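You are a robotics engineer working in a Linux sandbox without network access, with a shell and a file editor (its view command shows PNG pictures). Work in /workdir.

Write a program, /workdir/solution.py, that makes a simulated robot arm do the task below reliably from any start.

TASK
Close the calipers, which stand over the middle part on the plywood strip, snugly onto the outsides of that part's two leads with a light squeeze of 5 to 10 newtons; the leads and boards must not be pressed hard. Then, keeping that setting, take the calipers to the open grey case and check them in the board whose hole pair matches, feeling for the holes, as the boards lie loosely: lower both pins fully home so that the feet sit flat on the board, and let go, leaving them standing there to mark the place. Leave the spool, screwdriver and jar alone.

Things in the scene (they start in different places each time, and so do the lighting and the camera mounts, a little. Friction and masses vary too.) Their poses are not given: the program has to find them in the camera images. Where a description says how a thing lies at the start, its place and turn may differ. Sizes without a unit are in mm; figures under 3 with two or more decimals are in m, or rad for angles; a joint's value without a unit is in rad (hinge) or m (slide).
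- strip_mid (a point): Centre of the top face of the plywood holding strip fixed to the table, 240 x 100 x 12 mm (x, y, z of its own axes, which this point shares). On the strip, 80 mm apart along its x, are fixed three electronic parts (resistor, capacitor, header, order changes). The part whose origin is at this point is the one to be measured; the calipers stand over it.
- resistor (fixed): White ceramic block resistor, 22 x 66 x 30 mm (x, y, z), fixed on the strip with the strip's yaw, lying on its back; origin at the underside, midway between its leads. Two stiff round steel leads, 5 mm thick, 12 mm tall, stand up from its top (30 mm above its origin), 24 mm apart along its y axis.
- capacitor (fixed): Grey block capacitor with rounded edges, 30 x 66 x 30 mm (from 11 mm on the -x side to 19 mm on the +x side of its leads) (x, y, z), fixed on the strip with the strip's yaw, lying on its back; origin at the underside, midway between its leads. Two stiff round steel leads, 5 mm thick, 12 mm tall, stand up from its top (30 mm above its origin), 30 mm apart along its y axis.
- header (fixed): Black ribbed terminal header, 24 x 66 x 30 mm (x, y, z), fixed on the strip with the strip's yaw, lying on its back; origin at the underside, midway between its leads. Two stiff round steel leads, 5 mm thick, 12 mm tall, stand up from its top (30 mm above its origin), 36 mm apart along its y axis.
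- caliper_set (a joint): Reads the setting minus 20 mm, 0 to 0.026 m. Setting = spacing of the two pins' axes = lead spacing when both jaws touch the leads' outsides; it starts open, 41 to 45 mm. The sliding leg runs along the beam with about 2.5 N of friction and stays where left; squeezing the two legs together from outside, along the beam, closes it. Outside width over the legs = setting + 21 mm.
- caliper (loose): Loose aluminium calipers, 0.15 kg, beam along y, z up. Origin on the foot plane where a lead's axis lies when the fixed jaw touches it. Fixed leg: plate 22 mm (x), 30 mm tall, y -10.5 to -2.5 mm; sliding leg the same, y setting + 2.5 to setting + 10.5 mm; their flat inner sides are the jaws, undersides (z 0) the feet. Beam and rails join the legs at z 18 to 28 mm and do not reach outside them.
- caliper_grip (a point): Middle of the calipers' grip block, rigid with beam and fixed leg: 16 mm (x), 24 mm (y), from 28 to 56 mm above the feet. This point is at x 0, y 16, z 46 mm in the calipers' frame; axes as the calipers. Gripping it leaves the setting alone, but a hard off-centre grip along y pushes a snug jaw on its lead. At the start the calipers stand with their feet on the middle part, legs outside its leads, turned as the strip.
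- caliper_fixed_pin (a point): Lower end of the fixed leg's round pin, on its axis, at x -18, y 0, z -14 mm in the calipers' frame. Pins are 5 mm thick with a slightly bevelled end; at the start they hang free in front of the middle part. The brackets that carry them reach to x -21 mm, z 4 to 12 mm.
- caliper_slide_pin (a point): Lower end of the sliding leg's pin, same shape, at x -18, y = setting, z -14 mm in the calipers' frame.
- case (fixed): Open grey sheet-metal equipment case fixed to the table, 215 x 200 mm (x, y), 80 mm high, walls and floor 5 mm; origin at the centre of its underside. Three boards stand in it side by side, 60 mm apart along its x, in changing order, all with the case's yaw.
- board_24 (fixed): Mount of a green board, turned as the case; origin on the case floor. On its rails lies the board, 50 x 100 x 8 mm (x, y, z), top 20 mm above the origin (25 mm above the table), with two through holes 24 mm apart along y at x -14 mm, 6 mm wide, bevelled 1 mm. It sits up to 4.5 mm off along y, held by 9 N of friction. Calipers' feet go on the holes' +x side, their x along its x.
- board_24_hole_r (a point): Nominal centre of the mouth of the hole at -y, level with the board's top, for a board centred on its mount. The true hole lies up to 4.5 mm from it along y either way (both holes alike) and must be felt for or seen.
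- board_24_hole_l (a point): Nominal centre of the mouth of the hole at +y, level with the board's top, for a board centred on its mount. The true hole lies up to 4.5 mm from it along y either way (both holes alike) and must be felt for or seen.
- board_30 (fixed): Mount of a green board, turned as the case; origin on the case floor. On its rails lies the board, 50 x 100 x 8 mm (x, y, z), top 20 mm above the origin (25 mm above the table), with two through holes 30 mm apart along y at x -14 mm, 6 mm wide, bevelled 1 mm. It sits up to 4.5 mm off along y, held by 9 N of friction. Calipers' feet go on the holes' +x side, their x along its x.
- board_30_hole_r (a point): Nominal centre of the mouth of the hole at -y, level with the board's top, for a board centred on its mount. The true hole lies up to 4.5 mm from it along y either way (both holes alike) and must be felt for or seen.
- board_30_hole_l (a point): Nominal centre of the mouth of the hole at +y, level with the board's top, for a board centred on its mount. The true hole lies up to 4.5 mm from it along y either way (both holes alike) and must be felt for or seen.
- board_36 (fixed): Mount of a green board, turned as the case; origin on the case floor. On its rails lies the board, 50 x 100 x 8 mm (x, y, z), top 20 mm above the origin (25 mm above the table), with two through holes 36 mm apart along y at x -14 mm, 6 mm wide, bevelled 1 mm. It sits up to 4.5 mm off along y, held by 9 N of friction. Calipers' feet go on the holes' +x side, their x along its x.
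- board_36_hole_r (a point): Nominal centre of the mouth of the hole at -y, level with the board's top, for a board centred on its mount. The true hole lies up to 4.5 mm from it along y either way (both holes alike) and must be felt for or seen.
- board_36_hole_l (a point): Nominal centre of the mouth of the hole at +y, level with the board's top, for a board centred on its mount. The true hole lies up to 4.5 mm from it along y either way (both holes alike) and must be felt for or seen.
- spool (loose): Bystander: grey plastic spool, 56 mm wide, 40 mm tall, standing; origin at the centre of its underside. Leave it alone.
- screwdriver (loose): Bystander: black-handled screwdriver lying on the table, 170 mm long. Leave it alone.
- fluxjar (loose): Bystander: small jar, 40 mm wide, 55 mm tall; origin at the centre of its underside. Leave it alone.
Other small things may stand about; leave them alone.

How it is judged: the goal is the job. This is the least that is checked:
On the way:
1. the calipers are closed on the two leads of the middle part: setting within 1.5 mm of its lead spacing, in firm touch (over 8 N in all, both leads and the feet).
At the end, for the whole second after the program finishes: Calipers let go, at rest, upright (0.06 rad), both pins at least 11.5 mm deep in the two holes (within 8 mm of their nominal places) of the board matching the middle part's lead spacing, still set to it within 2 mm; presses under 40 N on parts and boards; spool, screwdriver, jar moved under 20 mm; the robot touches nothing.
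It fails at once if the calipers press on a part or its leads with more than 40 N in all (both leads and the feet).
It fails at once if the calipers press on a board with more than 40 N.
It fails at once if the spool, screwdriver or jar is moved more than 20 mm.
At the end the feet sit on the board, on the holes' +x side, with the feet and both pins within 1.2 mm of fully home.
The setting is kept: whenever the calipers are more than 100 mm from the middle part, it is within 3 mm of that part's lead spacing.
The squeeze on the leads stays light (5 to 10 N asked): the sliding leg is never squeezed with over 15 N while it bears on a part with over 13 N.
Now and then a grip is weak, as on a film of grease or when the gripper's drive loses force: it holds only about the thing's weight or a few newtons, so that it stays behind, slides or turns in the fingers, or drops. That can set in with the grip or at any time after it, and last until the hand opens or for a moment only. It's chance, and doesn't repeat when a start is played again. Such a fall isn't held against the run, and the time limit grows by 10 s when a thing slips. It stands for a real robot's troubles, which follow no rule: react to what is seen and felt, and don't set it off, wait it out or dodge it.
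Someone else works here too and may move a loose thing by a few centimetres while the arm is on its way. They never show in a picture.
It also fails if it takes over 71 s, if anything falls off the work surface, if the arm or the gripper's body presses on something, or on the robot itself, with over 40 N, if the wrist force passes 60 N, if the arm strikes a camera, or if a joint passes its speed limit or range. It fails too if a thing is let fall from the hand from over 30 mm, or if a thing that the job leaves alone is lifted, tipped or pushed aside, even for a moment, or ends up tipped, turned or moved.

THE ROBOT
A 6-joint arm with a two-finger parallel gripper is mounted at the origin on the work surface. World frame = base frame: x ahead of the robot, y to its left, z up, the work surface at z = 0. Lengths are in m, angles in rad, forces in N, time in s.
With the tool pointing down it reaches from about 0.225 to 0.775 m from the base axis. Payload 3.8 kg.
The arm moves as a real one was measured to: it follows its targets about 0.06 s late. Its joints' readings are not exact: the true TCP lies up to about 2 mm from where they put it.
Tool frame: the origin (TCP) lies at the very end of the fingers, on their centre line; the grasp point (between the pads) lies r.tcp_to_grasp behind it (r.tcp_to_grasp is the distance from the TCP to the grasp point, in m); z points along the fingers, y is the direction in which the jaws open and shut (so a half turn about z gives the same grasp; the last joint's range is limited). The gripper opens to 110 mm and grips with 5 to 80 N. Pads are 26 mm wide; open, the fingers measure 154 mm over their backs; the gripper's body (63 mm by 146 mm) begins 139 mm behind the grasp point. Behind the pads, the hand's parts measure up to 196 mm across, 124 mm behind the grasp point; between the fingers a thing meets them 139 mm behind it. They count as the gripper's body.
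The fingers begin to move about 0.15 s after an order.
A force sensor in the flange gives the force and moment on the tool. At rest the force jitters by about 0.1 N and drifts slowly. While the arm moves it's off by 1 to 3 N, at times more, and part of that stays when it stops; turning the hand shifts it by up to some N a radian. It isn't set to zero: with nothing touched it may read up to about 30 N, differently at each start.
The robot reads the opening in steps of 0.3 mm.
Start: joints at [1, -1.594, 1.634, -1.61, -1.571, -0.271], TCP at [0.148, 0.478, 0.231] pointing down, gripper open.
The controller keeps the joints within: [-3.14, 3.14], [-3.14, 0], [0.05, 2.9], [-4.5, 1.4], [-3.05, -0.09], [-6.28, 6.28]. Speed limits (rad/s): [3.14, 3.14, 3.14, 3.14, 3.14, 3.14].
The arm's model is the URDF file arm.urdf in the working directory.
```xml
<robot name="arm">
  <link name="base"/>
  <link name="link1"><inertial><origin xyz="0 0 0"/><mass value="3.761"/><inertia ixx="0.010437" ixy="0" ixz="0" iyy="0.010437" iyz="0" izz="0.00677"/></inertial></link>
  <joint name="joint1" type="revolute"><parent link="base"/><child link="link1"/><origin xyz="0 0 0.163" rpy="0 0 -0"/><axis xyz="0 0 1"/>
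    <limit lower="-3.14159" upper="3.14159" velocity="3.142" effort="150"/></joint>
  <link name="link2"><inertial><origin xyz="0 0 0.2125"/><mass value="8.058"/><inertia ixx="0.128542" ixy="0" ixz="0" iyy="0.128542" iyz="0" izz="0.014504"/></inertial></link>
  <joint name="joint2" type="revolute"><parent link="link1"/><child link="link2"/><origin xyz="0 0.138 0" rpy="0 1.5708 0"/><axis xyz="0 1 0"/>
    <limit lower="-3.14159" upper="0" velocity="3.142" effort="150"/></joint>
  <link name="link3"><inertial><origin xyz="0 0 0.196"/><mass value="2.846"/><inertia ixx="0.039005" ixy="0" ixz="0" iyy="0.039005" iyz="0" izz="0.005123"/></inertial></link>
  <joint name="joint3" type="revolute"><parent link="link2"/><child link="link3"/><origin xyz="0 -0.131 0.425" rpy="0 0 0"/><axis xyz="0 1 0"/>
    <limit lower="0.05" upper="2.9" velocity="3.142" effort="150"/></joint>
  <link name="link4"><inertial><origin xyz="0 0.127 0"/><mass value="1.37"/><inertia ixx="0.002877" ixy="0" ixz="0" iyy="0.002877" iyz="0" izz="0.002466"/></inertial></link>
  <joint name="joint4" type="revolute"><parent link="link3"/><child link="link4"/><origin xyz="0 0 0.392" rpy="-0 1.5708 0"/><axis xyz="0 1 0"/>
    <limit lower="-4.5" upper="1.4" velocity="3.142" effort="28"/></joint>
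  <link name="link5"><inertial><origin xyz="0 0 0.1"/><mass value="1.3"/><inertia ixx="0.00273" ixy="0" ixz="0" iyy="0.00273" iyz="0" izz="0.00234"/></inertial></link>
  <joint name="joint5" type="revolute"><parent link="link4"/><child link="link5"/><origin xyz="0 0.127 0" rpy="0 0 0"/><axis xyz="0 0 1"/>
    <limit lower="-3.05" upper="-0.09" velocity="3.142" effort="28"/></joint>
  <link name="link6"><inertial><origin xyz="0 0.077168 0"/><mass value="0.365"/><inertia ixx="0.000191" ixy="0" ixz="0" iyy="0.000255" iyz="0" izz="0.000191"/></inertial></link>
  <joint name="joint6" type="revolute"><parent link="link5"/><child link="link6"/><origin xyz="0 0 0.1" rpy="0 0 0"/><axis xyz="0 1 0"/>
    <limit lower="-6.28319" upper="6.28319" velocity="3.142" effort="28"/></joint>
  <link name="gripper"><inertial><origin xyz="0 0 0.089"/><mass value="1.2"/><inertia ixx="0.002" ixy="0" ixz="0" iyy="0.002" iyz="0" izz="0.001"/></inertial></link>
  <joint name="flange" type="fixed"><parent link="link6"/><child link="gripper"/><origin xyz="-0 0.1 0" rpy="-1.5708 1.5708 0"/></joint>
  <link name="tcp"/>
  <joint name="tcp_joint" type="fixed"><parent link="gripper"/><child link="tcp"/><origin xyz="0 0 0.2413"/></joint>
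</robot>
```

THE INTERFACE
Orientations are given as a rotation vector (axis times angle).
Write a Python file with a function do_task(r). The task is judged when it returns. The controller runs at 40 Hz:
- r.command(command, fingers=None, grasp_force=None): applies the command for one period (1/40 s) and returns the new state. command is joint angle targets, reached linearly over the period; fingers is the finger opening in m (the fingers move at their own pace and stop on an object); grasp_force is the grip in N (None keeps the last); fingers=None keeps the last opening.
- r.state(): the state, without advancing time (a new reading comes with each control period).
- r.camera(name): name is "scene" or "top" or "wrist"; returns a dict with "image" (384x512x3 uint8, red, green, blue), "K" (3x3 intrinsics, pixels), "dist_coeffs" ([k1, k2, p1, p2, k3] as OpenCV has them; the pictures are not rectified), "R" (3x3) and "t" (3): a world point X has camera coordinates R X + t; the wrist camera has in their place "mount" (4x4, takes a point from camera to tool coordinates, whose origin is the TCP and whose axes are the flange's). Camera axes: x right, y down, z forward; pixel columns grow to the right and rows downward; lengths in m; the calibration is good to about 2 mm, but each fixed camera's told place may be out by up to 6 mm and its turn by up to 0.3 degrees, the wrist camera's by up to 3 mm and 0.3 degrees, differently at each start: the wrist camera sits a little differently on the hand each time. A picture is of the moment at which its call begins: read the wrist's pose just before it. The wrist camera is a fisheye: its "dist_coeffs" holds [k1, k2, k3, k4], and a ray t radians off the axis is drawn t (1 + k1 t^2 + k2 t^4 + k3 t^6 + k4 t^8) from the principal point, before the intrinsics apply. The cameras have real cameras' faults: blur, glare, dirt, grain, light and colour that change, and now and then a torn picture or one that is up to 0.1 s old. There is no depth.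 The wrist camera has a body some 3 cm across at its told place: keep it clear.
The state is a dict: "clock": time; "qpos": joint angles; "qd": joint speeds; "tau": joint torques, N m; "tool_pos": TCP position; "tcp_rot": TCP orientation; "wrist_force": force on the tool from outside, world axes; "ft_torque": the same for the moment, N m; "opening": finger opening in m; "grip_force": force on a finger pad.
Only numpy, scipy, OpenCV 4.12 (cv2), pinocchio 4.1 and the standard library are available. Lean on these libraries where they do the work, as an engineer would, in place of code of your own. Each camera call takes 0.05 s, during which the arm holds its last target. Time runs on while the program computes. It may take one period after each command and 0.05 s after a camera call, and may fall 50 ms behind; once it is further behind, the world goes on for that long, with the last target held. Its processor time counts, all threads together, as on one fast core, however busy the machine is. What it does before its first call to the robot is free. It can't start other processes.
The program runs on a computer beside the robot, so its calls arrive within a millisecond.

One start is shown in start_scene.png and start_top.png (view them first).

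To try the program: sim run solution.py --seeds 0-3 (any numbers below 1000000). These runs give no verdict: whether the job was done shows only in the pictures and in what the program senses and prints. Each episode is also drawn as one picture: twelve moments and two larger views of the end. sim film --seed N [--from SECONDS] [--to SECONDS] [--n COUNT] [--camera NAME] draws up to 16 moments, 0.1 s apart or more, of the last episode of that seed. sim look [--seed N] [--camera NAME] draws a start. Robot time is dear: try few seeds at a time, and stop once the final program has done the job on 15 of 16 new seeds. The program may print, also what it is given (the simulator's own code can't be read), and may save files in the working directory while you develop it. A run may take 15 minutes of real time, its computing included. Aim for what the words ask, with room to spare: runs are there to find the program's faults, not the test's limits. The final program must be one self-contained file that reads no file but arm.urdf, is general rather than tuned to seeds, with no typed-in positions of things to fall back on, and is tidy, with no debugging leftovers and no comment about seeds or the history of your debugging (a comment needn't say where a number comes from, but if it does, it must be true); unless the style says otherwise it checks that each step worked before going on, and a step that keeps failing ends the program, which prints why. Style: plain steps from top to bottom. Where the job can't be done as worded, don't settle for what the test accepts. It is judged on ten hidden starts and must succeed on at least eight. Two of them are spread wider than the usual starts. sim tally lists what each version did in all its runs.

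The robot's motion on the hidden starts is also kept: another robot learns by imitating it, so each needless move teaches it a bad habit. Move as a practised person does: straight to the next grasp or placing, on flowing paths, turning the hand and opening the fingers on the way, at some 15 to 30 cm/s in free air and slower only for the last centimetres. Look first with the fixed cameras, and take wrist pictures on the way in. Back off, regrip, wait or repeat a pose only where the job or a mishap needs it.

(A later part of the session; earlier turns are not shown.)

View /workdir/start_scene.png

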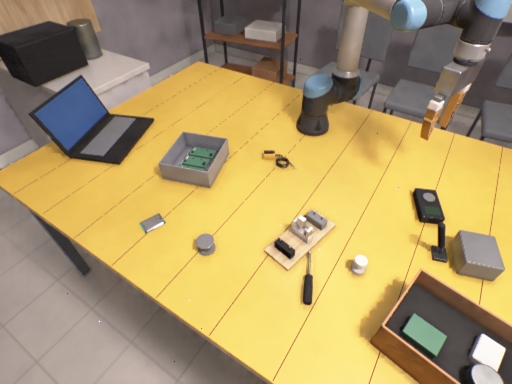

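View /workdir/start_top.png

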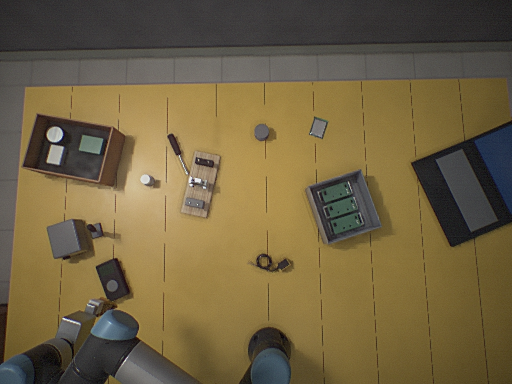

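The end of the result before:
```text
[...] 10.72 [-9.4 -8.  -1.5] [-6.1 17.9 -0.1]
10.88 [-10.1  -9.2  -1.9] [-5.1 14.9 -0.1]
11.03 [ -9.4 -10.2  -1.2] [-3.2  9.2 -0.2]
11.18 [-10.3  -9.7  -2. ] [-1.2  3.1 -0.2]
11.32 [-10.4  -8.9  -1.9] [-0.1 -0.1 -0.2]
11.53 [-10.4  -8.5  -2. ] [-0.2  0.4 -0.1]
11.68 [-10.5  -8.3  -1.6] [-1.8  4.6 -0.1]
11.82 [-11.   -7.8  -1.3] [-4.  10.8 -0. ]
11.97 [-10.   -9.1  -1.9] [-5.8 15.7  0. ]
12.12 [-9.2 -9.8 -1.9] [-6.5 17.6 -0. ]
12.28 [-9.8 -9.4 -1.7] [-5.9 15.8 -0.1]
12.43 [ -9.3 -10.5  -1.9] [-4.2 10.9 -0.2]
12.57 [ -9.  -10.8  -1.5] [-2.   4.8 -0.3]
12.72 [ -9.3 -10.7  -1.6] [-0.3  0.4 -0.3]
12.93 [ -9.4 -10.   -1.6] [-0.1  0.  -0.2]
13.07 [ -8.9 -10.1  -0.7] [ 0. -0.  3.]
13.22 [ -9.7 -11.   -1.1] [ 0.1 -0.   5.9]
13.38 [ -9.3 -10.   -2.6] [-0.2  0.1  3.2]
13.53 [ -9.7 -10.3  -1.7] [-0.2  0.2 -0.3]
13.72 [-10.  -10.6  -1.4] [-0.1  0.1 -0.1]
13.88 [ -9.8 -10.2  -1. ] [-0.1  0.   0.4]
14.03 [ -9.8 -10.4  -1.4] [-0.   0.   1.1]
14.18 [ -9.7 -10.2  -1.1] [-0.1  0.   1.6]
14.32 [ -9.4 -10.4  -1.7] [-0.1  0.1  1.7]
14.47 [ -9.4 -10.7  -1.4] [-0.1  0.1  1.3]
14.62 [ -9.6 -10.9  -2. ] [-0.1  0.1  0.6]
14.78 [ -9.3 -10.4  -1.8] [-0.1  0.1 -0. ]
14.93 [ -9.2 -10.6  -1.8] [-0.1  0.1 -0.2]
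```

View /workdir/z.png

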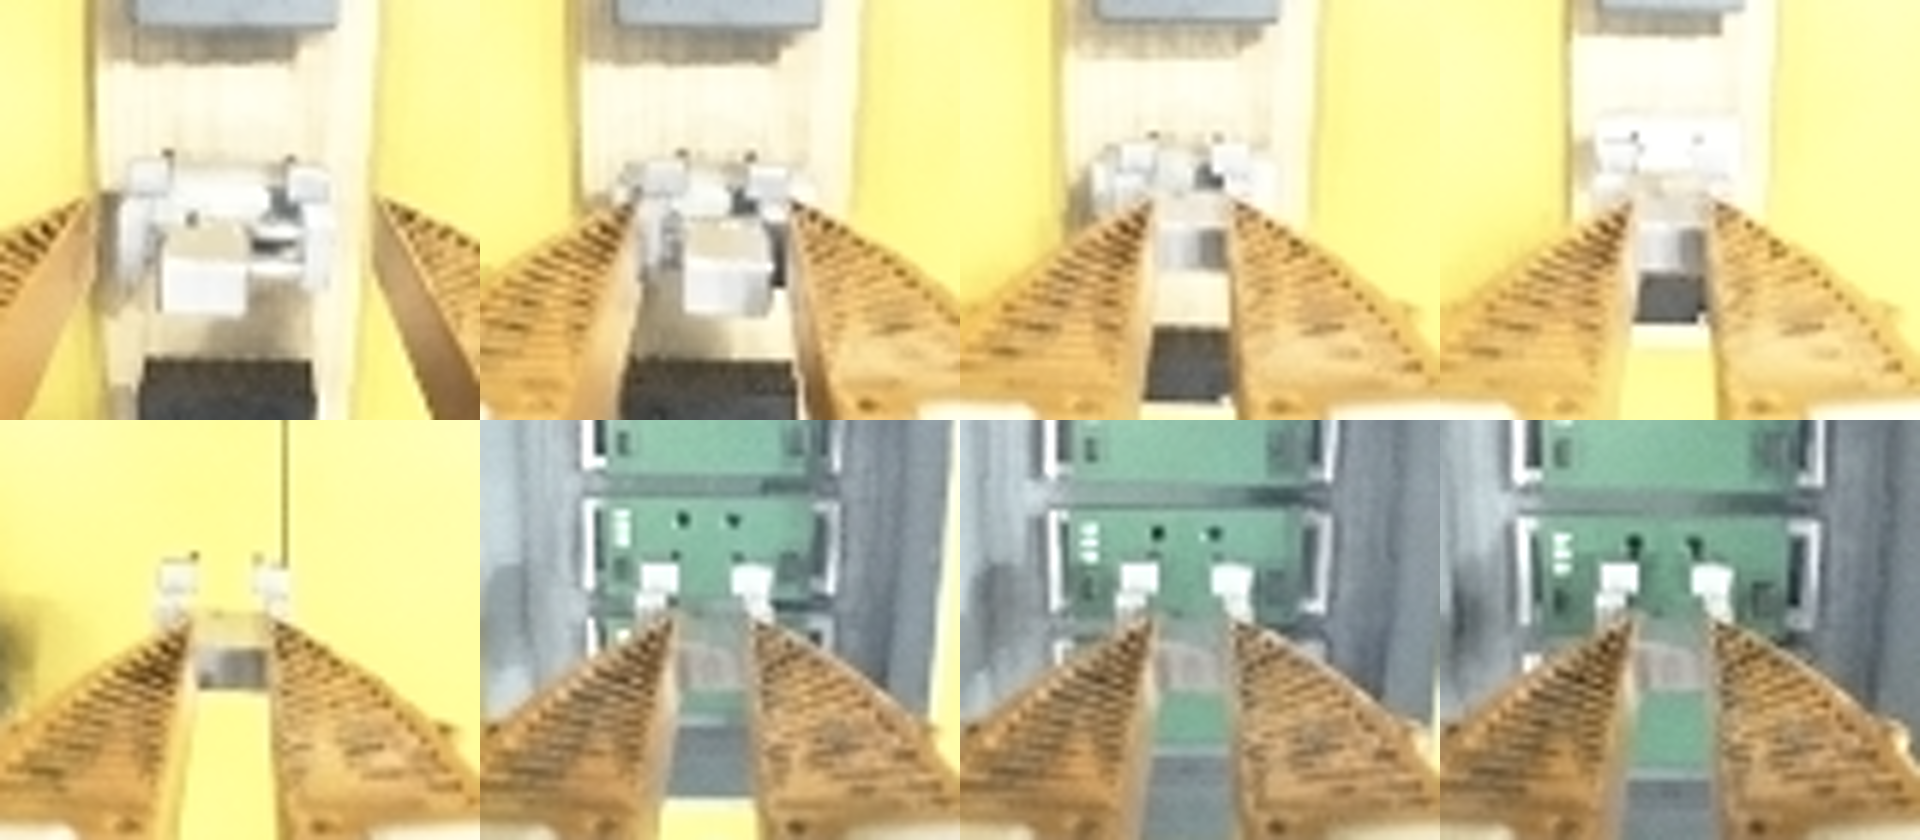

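```bash
cd /workdir; cat > solution.py <<'E'
"""Set the calipers on the middle part's leads, then stand them in the matching board."""
from itertools import permutations

import cv2
import numpy as np
import pinocchio as pin
from scipy.signal.windows import tukey
from scipy.spatial.transform import Rotation

cv2.setNumThreads(1)

MM = 0.001
DT = 1 / 40
UP = np.array([0.0, 0.0, 1.0])

SPACINGS = (24 * MM, 30 * MM, 36 * MM)
STRIP_TOP = 12 * MM
PART_TOP = 42 * MM
BOARD_TOP = 25 * MM
BOARD_PITCH = 60 * MM
HOLE_X = -14 * MM
LEGS_EXTRA = 21 * MM
BLOCK_Y = 16 * MM
BLOCK_WIDTH = 24 * MM
PIN_X = -18 * MM
PIN_LENGTH = 14 * MM

SQUEEZE_HEIGHT = 6 * MM
GRIP_HEIGHT = 34 * MM
CARRY_Z = 155 * MM
SPEED = 0.28


class Failure(Exception):
    """A step did not work; the text says why."""


def turn(yaw):
    c, s = np.cos(yaw), np.sin(yaw)
    return np.array([[c, -s, 0], [s, c, 0], [0, 0, 1.0]])


class Arm:
    def __init__(self, robot):
        self.model = pin.buildModelFromUrdf("arm.urdf")
        self.data = self.model.createData()
        self.tcp = self.model.getFrameId("tcp")
        self.robot = robot
        self.state = robot.state()
        self.q = np.array(self.state["qpos"])
        x_axis = Rotation.from_rotvec(self.state["tcp_rot"]).apply([1, 0, 0])
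        self.pose = np.r_[self.state["tool_pos"], np.arctan2(x_axis[1], x_axis[0])]
        self.queue = np.zeros((0, 4))
        self.forces = [self.state["wrist_force"]]
        self.zero = self.forces[0]
        self.hand = {}

    @property
    def goal(self):
        return self.pose + self.queue.sum(axis=0)

    def plan(self, change, seconds, delay=0.0):
        first, count = round(delay / DT), round(seconds / DT)
        speed = tukey(count + 2, 0.7)[1:-1]
        self.queue = np.pad(self.queue, ((0, max(0, first + count - len(self.queue))), (0, 0)))
        self.queue[first:first + count] += np.outer(speed / speed.sum(), change)

    def plan_over(self, point, yaw, seconds=0.4, delay=0.0):
        change = np.r_[point[:2], 0, yaw] - self.goal * [1, 1, 0, 1]
        seconds = max(seconds, 1.55 * np.linalg.norm(change[:2]) / SPEED, abs(change[3]))
        self.plan(change, seconds, delay)
        return delay + seconds

    def plan_height(self, z, seconds, delay=0.0):
        self.plan([0, 0, z - self.goal[2], 0], seconds, delay)

    def fingers(self, opening, force=None):
        self.hand = {"fingers": opening, "grasp_force": force}

    def step(self, velocity=(0, 0, 0)):
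        self.pose = self.pose + self.queue[:1].sum(axis=0) + np.r_[velocity, 0] * DT
        self.queue = self.queue[1:]
        rotation = turn(self.pose[3]) @ np.diag([1.0, -1.0, -1.0])
        for _ in range(3):
            jacobian = pin.computeFrameJacobian(self.model, self.data, self.q, self.tcp, pin.LOCAL_WORLD_ALIGNED)
            pin.framesForwardKinematics(self.model, self.data, self.q)
            now = self.data.oMf[self.tcp]
            error = np.r_[self.pose[:3] - now.translation, pin.log3(rotation @ now.rotation.T)]
            self.q = self.q + np.linalg.solve(jacobian, error)
        self.state = self.robot.command(self.q, **self.hand)
        self.forces.append(self.state["wrist_force"])

    def run(self, seconds=None):
        for _ in range(len(self.queue) if seconds is None else round(seconds / DT)):
            self.step()

    def run_down_to(self, z):
        while len(self.queue) and self.pose[2] > z:
            self.step()

    def tare(self):
        self.zero = np.mean(self.forces[-4:], axis=0)

    @property
    def force(self):
        return self.forces[-1] - self.zero

    def look(self):
        state = self.robot.state()
        camera = self.robot.camera("wrist")
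        tool = np.eye(4)
        tool[:3, :3] = Rotation.from_rotvec(state["tcp_rot"]).as_matrix()
        tool[:3, 3] = state["tool_pos"]
        to_camera = np.linalg.inv(tool @ camera["mount"])
        return dict(camera, R=to_camera[:3, :3], t=to_camera[:3, 3], tool=tool)


def plan_view(camera, centre, yaw, half, step):
    """The picture redrawn as a map of the level plane through centre: rows along x, columns along y."""
    nx, ny = (round(h / step) for h in half)
    grid = np.mgrid[-nx:nx + 1, -ny:ny + 1, 0:1].reshape(3, -1).T * step
    x, y, z = ((grid @ turn(yaw).T + centre) @ camera["R"].T + camera["t"]).T
    k = camera["dist_coeffs"]
    if len(k) == 4:
        radius = np.hypot(x, y) + 1e-9
        angle = np.arctan2(radius, z)
        scale = angle * np.polyval([*k[::-1], 1], angle ** 2) / radius
        u, v = x * scale, y * scale
    else:
        x, y = x / z, y / z
        r2 = x * x + y * y
        scale = np.polyval([k[4], k[1], k[0], 1], r2)
        u = x * scale + 2 * k[2] * x * y + k[3] * (r2 + 2 * x * x)
        v = y * scale + 2 * k[3] * x * y + k[2] * (r2 + 2 * y * y)
    pixels = np.c_[u, v] * np.diag(camera["K"])[:2] + camera["K"][:2, 2]
    pixels = pixels.reshape(2 * nx + 1, 2 * ny + 1, 2).astype(np.float32)
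    view = cv2.remap(camera["image"], pixels, None, cv2.INTER_CUBIC, borderMode=cv2.BORDER_REPLICATE)
    return view.astype(np.float32) + 8


def turned(view, angle):
    rows, cols = view.shape[:2]
    matrix = cv2.getRotationMatrix2D(((cols - 1) / 2, (rows - 1) / 2), np.degrees(angle), 1)
    return cv2.warpAffine(view, matrix, (cols, rows), flags=cv2.INTER_LINEAR | cv2.WARP_INVERSE_MAP,
                          borderMode=cv2.BORDER_REPLICATE)


def pattern(half, step, boxes):
    """Template made of boxes (x, y, half x, half y, value)."""
    nx, ny = (round(h / step) for h in half)
    x, y = np.mgrid[-nx:nx + 1, -ny:ny + 1] * step
    image = np.zeros(x.shape, np.float32)
    for cx, cy, hx, hy, value in boxes:
        image += value * np.clip((hx - abs(x - cx)) / step + 0.5, 0, 1) * np.clip((hy - abs(y - cy)) / step + 0.5, 0, 1)
    return image


def vertex(values):
    """Index of the largest value, refined by a parabola."""
    i = int(np.argmax(values))
    if not 0 < i < len(values) - 1:
        return float(i)
    a, b, c = values[i - 1:i + 2]
    return i + 0.5 * (a - c) / min(a - 2 * b + c, -1e-9)


def peak(scores, step):
    """Offset of a score map's peak from the map's centre, and the score there."""
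    i, j = np.unravel_index(scores.argmax(), scores.shape)
    index = np.array([vertex(scores[:, j]), vertex(scores[i])])
    return np.r_[(index - (np.array(scores.shape) - 1) / 2) * step, 0], float(scores[i, j])


def best_pose(feature, score_map, centre, yaw, angles, step):
    peaks = [peak(score_map(turned(feature, a)), step)[1] for a in angles]
    angle = np.interp(vertex(peaks), range(len(angles)), angles)
    offset, score = peak(score_map(turned(feature, angle)), step)
    return centre + turn(yaw + angle) @ offset, yaw + angle, score


def paleness(view):
    return np.clip(view[..., 2] / np.maximum(view[..., 0], view[..., 1]), 0, 0.9)


def greenness(view):
    return np.clip(1 - np.maximum(view[..., 0], view[..., 2]) / view[..., 1], 0, 0.4)


def correlate(template):
    return lambda feature: cv2.matchTemplate(feature, template, cv2.TM_CCOEFF_NORMED)


def survey(camera):
    step = 6 * MM
    centre = np.array([0.5, 0, 0.02])
    view = plan_view(camera, centre, 0, (0.6, 0.6), step)
    angles = np.radians(np.arange(-84, 85, 12))
    strip = pattern((0.14, 0.07), step, [(0, 0, 0.12, 0.05, 1)] + [(x, 0, 0.013, 0.033, 0.7) for x in (-0.08, 0, 0.08)])
    case = pattern((0.105, 0.08), step, [(i * BOARD_PITCH, 0, 0.025, 0.05, 1) for i in (-1, 0, 1)])
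    return (best_pose(paleness(view), correlate(strip), centre, 0, angles, step),
            best_pose(greenness(view), correlate(case), centre, 0, angles, step))


def outline(feature, hx, hy, step):
    """Mean rise of the feature into a rectangle centred at each place: across its x sides and its y sides."""
    nx, ny = round(hx / step), round(hy / step)
    gx, gy = np.gradient(cv2.GaussianBlur(feature, (0, 0), 1.5 * MM / step))
    gx, gy = cv2.blur(gx, (2 * ny - 3, 1)), cv2.blur(gy, (1, 2 * nx - 3))
    across_x = (gx[:-2 * nx] - gx[2 * nx:])[:, ny:-ny]
    across_y = (gy[:, :-2 * ny] - gy[:, 2 * ny:])[nx:-nx]
    return (across_x * hy + across_y * hx) / (hx + hy) / 2 * MM / step


def find_strip(camera, centre, yaw):
    step = 2 * MM
    centre = np.r_[centre[:2], STRIP_TOP]
    feature = np.minimum(paleness(plan_view(camera, centre, yaw, (0.144, 0.074), step)), 0.8)
    return best_pose(feature, lambda f: outline(f, 0.12, 0.05, step), centre, yaw, np.radians(np.arange(-6, 7, 1.5)), step)


def darkness(view, step):
    grey = view.sum(axis=2)
    return 1 - cv2.GaussianBlur(grey, (0, 0), 1.5 * MM / step) / cv2.GaussianBlur(grey, (0, 0), 4 * MM / step)


def find_boards(camera, centre, yaw):
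    step = MM
    centre = np.r_[centre[:2], BOARD_TOP]
    view = plan_view(camera, centre, yaw, (0.106, 0.076), step)

    def three_boards(feature):
        one = cv2.dilate(outline(feature, 0.025, 0.05, step), np.ones((1, 7)))
        return (one[:-120] + one[60:-60] + one[120:]) / 3

    green = greenness(view)
    found, new_yaw, score = best_pose(green, three_boards, centre, yaw, np.radians(np.arange(-6, 7, 2)), step)
    dark = turned(darkness(view, step), new_yaw - yaw)
    edges = outline(turned(green, new_yaw - yaw), 0.025, 0.05, step)
    shift = np.round((found - centre) @ turn(new_yaw) / step).astype(int)
    pairs = {}
    for slot in range(3):
        row = 106 + shift[0] + (slot - 1) * 60
        lo = max(26 + shift[1] - 9, 0)
        col = 50 + lo + int(edges[np.clip(row - 25, 0, len(edges) - 1), lo:26 + shift[1] + 10].argmax())
        for spacing in SPACINGS:
            h = round(spacing / 2 / step)
            a, b = (dark[row - 14 - 3:row - 14 + 4, col + d - 4:col + d + 5] for d in (-h, h))
            offset, _ = peak(a + b, step)
            place = centre + turn(new_yaw) @ (offset + np.array([row - 14 - 106, col - 76, 0]) * step)
            pairs[slot, spacing] = (place, float(np.minimum(a, b).max()))
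    return found, new_yaw, score, pairs


def soft(force, dead, gain, limit):
    return np.clip(np.sign(force) * np.maximum(np.abs(force) - dead, 0) * gain, -limit, limit)


def close_centred(arm, start, end, speed, force):
    side = turn(arm.pose[3])[:, 1]
    arm.tare()
    order, calm = start, 0
    for _ in range(round(3 / DT)):
        order = max(order - speed * DT, end)
        arm.fingers(order, force)
        before = arm.state["opening"]
        arm.step(side * soft(arm.force @ side, 0.6, 2 * MM, 12 * MM))
        still = abs(arm.state["opening"] - before) < 0.4 * MM and abs(arm.force @ side) < 1.2
        calm = calm + 1 if still and arm.state["grip_force"] > 0.8 * force else 0
        if calm >= 4:
            break
    arm.fingers(end, force)


def insert(arm, home):
    arm.tare()
    touched, angle = None, 0.0
    for _ in range(round(15 / DT)):
        force, height = arm.force, arm.pose[2] - home
        velocity = soft(force, 1.0, 1.5 * MM, 8 * MM)
        fast = 4 * MM < height < PIN_LENGTH - 4 * MM
        velocity[2] = np.clip((force[2] - 4) * (4 if fast else 2) * MM, -16 * MM, 6 * MM)
        if height < 5 * MM and force[2] > 3.5:
            return
        if touched is None and force[2] > 3:
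            touched = (arm.pose[2], arm.state["clock"])
            print("touched", round(height * 1e3, 1))
        if touched and arm.pose[2] > touched[0] - 1.5 * MM and arm.state["clock"] > touched[1] + 0.3:
            pitch = 1.5 * MM / (2 * np.pi)
            tangent = pitch * np.array([np.cos(angle) - angle * np.sin(angle), np.sin(angle) + angle * np.cos(angle)])
            rate = 6 * MM / np.linalg.norm(tangent)
            velocity[:2] = tangent * rate + soft(force[:2], 4, 1.5 * MM, 8 * MM)
            angle += rate * DT
        arm.step(velocity)
    raise Failure("no hole")


def do_task(r):
    arm = Arm(r)
    shots = [r.camera("top") for _ in range(3)]
    top = dict(shots[0], image=np.median([s["image"] for s in shots], axis=0).astype(np.uint8))
    (strip, strip_yaw, s1), (case, case_yaw, s2) = survey(top)
    strip, strip_yaw, s3 = find_strip(top, strip, strip_yaw)
    case, case_yaw, s4, pairs = find_boards(top, case, case_yaw)
    order = max(permutations(SPACINGS), key=lambda o: sum(pairs[p][1] for p in enumerate(o)))
    print("top", strip, np.degrees(strip_yaw), case, np.degrees(case_yaw), np.round([s1, s2, s3, s4], 3), order, arm.robot.state()["clock"])

    arm.fingers(90 * MM)
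    seconds = arm.plan_over(strip, strip_yaw)
    arm.plan_height(0.115, seconds - 0.3, 0.5)
    arm.plan_height(PART_TOP + SQUEEZE_HEIGHT, 1.0, seconds - 0.1)
    arm.run(seconds + 0.1)
    strip, strip_yaw, s = find_strip(arm.look(), strip, strip_yaw)
    print("wrist strip", strip, np.degrees(strip_yaw), s)
    arm.plan_over(strip, strip_yaw, 0.5)
    arm.run()
    arm.fingers(76 * MM, 5)
    arm.run(0.15)
    close_centred(arm, 74 * MM, 35 * MM, 50 * MM, 5)
    arm.fingers(35 * MM, 8.5)
    arm.run(0.4)
    arm.look()
    width = arm.state["opening"]
    spacing = min(SPACINGS, key=lambda s: abs(s + LEGS_EXTRA - width))
    print("width", width, arm.state["grip_force"], (arm.pose[:3] - strip) @ turn(strip_yaw))

    arm.fingers(width + 10 * MM)
    arm.run(0.2)
    arm.plan_over(arm.pose[:3] + turn(strip_yaw) @ [0, BLOCK_Y - spacing / 2, 0], strip_yaw, 0.45, 0.1)
    arm.plan_height(PART_TOP + GRIP_HEIGHT, 0.55)
    arm.run()
    close_centred(arm, 34 * MM, 10 * MM, 60 * MM, 8)
    arm.fingers(10 * MM, 45)
    arm.run(0.2)
    arm.look()
    print("grip", arm.state["opening"], arm.state["grip_force"])

    slot = order.index(spacing)
    pins = np.array([PIN_X, spacing / 2 - BLOCK_Y, 0])
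    holes = pairs[slot, spacing][0]
    arm.plan_height(CARRY_Z, 0.9)
    seconds = arm.plan_over(holes - turn(case_yaw) @ pins, case_yaw, delay=0.45)
    arm.run(seconds / 2)
    arm.look()
    arm.run()
    home = BOARD_TOP + GRIP_HEIGHT
    for z in (home + PIN_LENGTH + 45 * MM, home + PIN_LENGTH + 6 * MM):
        case, case_yaw, s4, pairs = find_boards(arm.look(), case, case_yaw)
        order = max(permutations(SPACINGS), key=lambda o: sum(pairs[p][1] for p in enumerate(o)))
        holes = pairs[order.index(spacing), spacing][0]
        print("wrist case", holes, np.degrees(case_yaw), s4, order, [round(pairs[p][1], 2) for p in enumerate(order)], arm.state["opening"])
        arm.plan_over(holes - turn(case_yaw) @ pins, case_yaw)
        arm.plan_height(z, 0.7)
        arm.run()
    arm.run(0.1)
    start = arm.pose.copy()
    insert(arm, home)
    print("in", np.round((arm.pose - start)[:3] @ turn(case_yaw) * 1e3, 2), arm.pose[2] - home, arm.force)
    arm.look()
    arm.fingers(44 * MM)
    arm.run(0.3)
    arm.plan_height(0.13, 0.8)
    arm.run()
    arm.look()
E
cat > harness.txt <<'E'


import pickle as _pk, os as _os, traceback as _tb
_task = do_task
class _Rec:
    def __init__(s, r): s.r=r; s.log=[]; s.pics=[]; s.tcp_to_grasp=r.tcp_to_grasp
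    def state(s): return s.r.state()
    def command(s,q,**k):
        st=s.r.command(q,**k); s.log.append(dict(st,q=np.array(q),**k)); return st
    def camera(s,n):
        st=s.r.state(); c=s.r.camera(n); s.pics.append((n,c,st)); return c
def do_task(r):
    np.set_printoptions(precision=4,suppress=True,linewidth=200)
    w=_Rec(r)
    try: _task(w)
    except Exception: print(_tb.format_exc())
    finally: _pk.dump((w.pics,w.log),open('d/last.pkl','wb'))
E
cat > go.sh <<'E'
#!/bin/bash
cd /workdir; cat ${SRC:-solution.py} harness.txt > dev.py
for s in "$@"; do sim run dev.py --seeds $s | grep -v '^1 run'; mv d/last.pkl d/r${TAG}_$s.pkl; done
E
chmod +x go.sh; ./go.sh 1 2
```

```text
seed 1: stopped at 10.97 s: the force at the wrist passed 60 N (10.97 s)
  peaks (forces smoothed over 0.04 s; joint_speed as a share of its limit): {'wrist_N': 88.87, 'joint_speed': 1.07}
  printed:
    top [0.5024 0.2076 0.012 ] 18.103575427765406 [ 0.7006 -0.4775  0.025 ] -84.85694927181417 [0.951 1.    0.034 0.   ] (0.036000000000000004, 0.03, 0.024) 0.15
    wrist strip [0.5105 0.202  0.012 ] 18.239993093034233 0.02636234275996685
    width 0.055943999999999994 8.496878296136856 [-0.      0.0002  0.036 ]
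    grip 0.021608 45.000044433254516
    wrist case [ 0.7288 -0.5173  0.025 ] -87.54334114983702 0.0011038779048249125 (0.03, 0.024, 0.036000000000000004) [0.0, 0.05, -0.0] 0.021608
seed 1 drawn, picture: /workdir/pics/film_10_1.png
seed 2: ran (16.97 s)
  peaks (forces smoothed over 0.04 s; joint_speed as a share of its limit): {'wrist_N': 5.69, 'joint_speed': 0.57}
  printed:
    top [0.528  0.1903 0.012 ] -16.277044896757527 [0.3068 0.4348 0.025 ] -90.0 [0.935 1.    0.036 0.   ] (0.036000000000000004, 0.03, 0.024) 0.15
    wrist strip [0.5246 0.1929 0.012 ] -16.180132164341217 0.021343354135751724
    width 0.043808 8.499149233102798 [ 0.     -0.0021  0.036 ]
    grip 0.021608 44.9988839373691
    wrist case [0.3338 0.393  0.025 ] -87.39114379111606 0.00015823192370589823 (0.03, 0.036000000000000004, 0.024) [0.0, 0.0, -0.0] 0.021608
    wrist case [0.3586 0.4044 0.025 ] -82.57221299136204 0.00014463996922131628 (0.036000000000000004, 0.03, 0.024) [0.0, 0.0, -0.0] 0.021608
    touched -11.5
    in [  0.     0.   -31.49] -0.011493542535235601 [-0.1516 -0.88    5.4468]
seed 2 drawn, picture: /workdir/pics/film_11_2.png
```

```bash
cd /workdir; python3 - <<'E'
s=open('solution.py').read()
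s=s.replace('''    return lambda feature: cv2.matchTemplate(feature, template, cv2.TM_CCOEFF_NORMED)
''','''    """Normalised correlation with a floor under the variance, so that blank areas score nothing."""
    template = (template - template.mean()) / template.std()
    rows, cols = (n // 2 for n in template.shape)

    def score_map(feature):
        mean, square = (cv2.blur(f, template.shape[::-1])[rows:-rows, cols:-cols] for f in (feature, feature ** 2))
        match = cv2.matchTemplate(feature, template, cv2.TM_CCORR) / template.size
        return match / np.sqrt(square - mean ** 2 + 0.03 ** 2)
    return score_map
''')
open('solution.py','w').write(s)
E
cat > t1.py <<'E'
from solution import *
import pickle,glob,time
np.set_printoptions(precision=4,suppress=True,linewidth=200)
def boards(top,case,cy):
    case,cy,s4,pairs=find_boards(top,case,cy)
    sc=sorted([(sum(pairs[p][1] for p in enumerate(o)),o) for o in permutations(SPACINGS)])[::-1]
    print('   ',case,round(np.degrees(cy),2),round(s4,3),np.array(sc[0][1]),round(sc[0][0],3),round(sc[1][0],3),[((pairs[p][0]-case)@turn(cy)*1e3)[:2].round(1) for p in enumerate(sc[0][1])])
for f in ['d/p0.pkl']+sorted(glob.glob('d/s_*')):
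    top=pickle.load(open(f,'rb'))['top'];t=time.process_time()
    (strip,sy,s1),(case,cy,s2)=survey(top);t1=time.process_time()
    a=find_strip(top,strip,sy);t2=time.process_time()
    print(f,strip,np.degrees(sy).round(1),round(s1,2),a[0],np.degrees(a[1]).round(1),round(a[2],3),case,np.degrees(cy).round(1),round(s2,2))
    boards(top,case,cy);print(t1-t,t2-t1,time.process_time()-t2)
for f in ('d/p1.pkl','d/p2.pkl'):
  for tag,c,s in pickle.load(open(f,'rb'))[0]:
    if tag=='c': boards(c,np.array([.592,-.252,0]),.2)
    if tag[0]=='s': a=find_strip(c,np.array([.434,.206,0]),-.3);print(a[0],np.degrees(a[1]),a[2])
E
python3 t1.py
```

```text
d/p0.pkl [0.434  0.2068 0.02  ] -20.8 0.92 [0.4345 0.2074 0.012 ] -19.6 0.03 [ 0.5923 -0.2533  0.02  ] 11.4 0.81
    [ 0.5916 -0.254   0.025 ] 10.78 0.021 [0.03  0.024 0.036] 0.896 0.565 [array([-73.6,   2.9]), array([-13.8,   0.7]), array([46.6,  0. ])]
0.03564721100000012 0.004653763999999949 0.01416074299999992
d/s_0_5122.pkl [0.5076 0.2853 0.02  ] -16.3 0.93 [0.5067 0.2857 0.012 ] -16.9 0.036 [ 0.5177 -0.1326  0.02  ] 26.0 0.79
    [ 0.5167 -0.1337  0.025 ] 26.39 0.019 [0.03  0.024 0.036] 0.844 0.626 [array([-72.7,   1.2]), array([-13.7,  -2.5]), array([46.2,  3. ])]
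0.03162686399999992 0.004544450000000033 0.014533851000000153
d/s_1_4883.pkl [0.5414 0.1957 0.02  ] 2.1 0.87 [0.5393 0.1961 0.012 ] 3.3 0.035 [ 0.6332 -0.1857  0.02  ] 13.8 0.83
    [ 0.6328 -0.1863  0.025 ] 14.41 0.023 [0.03  0.036 0.024] 0.833 0.542 [array([-73.1,   1.9]), array([-12.8,   1.9]), array([47.2,  3.3])]
0.03982872000000004 0.004553525999999808 0.01331989900000008
d/s_2_2695.pkl [0.5278 0.1899 0.02  ] -16.1 0.91 [0.5278 0.1901 0.012 ] -16.3 0.036 [ 0.6274 -0.1518  0.02  ] 25.7 0.75
    [ 0.6269 -0.1525  0.025 ] 24.78 0.019 [0.024 0.03  0.036] 0.767 0.534 [array([-73.5,   2.7]), array([-14.6,  -0.2]), array([45.9,  2.1])]
0.035709459 0.004297529999999883 0.011567677000000165
d/s_3_6024.pkl [0.5032 0.207  0.02  ] 18.1 0.93 [0.5025 0.2077 0.012 ] 18.1 0.034 [ 0.5965 -0.0912  0.02  ] 23.5 0.73
    [ 0.5962 -0.0929  0.025 ] 22.82 0.018 [0.024 0.036 0.03 ] 0.767 0.515 [array([-73.6,   1.9]), array([-13.6,   1.4]), array([46.3,  3.5])]
0.03308839000000008 0.0043530099999999905 0.012181894000000026
d/s_4_4637.pkl [0.5835 0.2823 0.02  ] -9.7 0.9 [0.5836 0.2828 0.012 ] -8.9 0.028 [ 0.4925 -0.199   0.02  ] -1.8 0.68
    [ 0.4921 -0.1995  0.025 ] -2.71 0.016 [0.03  0.024 0.036] 0.893 0.536 [array([-73.5,   0.3]), array([-13.6,   2.4]), array([46. ,  3.6])]
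0.032756761000000134 0.00400470899999994 0.01084804100000003
d/s_5_2856.pkl [0.5272 0.2802 0.02  ] -6.1 0.9 [0.5271 0.281  0.012 ] -5.3 0.032 [ 0.5492 -0.1743  0.02  ] -12.1 0.68
    [ 0.5484 -0.1742  0.025 ] -8.29 0.015 [0.03  0.036 0.024] 0.989 0.683 [array([-73.5,   3.9]), array([-14.2,  -3.3]), array([45.7, -0.7])]
0.03100882199999999 0.004182613000000002 0.011933411999999866
[0.4315 0.208  0.012 ] -18.866804708725248 0.011186616495251656
[0.4297 0.2082 0.012 ] -18.788224909315097 0.01638139970600605
[0.4298 0.2085 0.012 ] -18.676484103835293 0.02009451389312744
[0.4297 0.2086 0.012 ] -18.901813482085938 0.021000444889068604
[0.4296 0.2083 0.012 ] -19.264995316526566 0.02255631983280182
    [ 0.5889 -0.2552  0.025 ] 11.38 0.005 [0.03  0.024 0.036] 0.619 0.427 [array([-71.9,   5.5]), array([-12.2,   3.5]), array([48.7,  3.5])]
    [ 0.5885 -0.2531  0.025 ] 10.72 0.007 [0.03  0.024 0.036] 0.824 0.463 [array([-71.4,   3.5]), array([-12.3,   1.5]), array([45. ,  8.5])]
    [ 0.5897 -0.255   0.025 ] 10.29 0.006 [0.03  0.024 0.036] 0.749 0.439 [array([-72.8,   4.5]), array([-13. ,   3.8]), array([47.3, -5.5])]
[0.4303 0.2087 0.012 ] -18.853692833532236 0.023685691878199577
[0.4306 0.2096 0.012 ] -17.866556370843462 0.016502175480127335
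    [ 0.5891 -0.2561  0.025 ] 10.68 0.004 [0.03  0.024 0.036] 0.71 0.429 [array([-72. ,   5.8]), array([-12. ,   4.1]), array([42.6,  2.7])]
    [ 0.5897 -0.256   0.025 ] 10.24 0.005 [0.03  0.024 0.036] 0.689 0.472 [array([-72.5,   5.3]), array([-12.9,   4.2]), array([43. ,  1.5])]
    [ 0.5886 -0.2512  0.025 ] 12.19 0.006 [0.03  0.024 0.036] 0.838 0.478 [array([-72.2,   3. ]), array([-12.5,  -0.2]), array([45.1,  6.5])]
```

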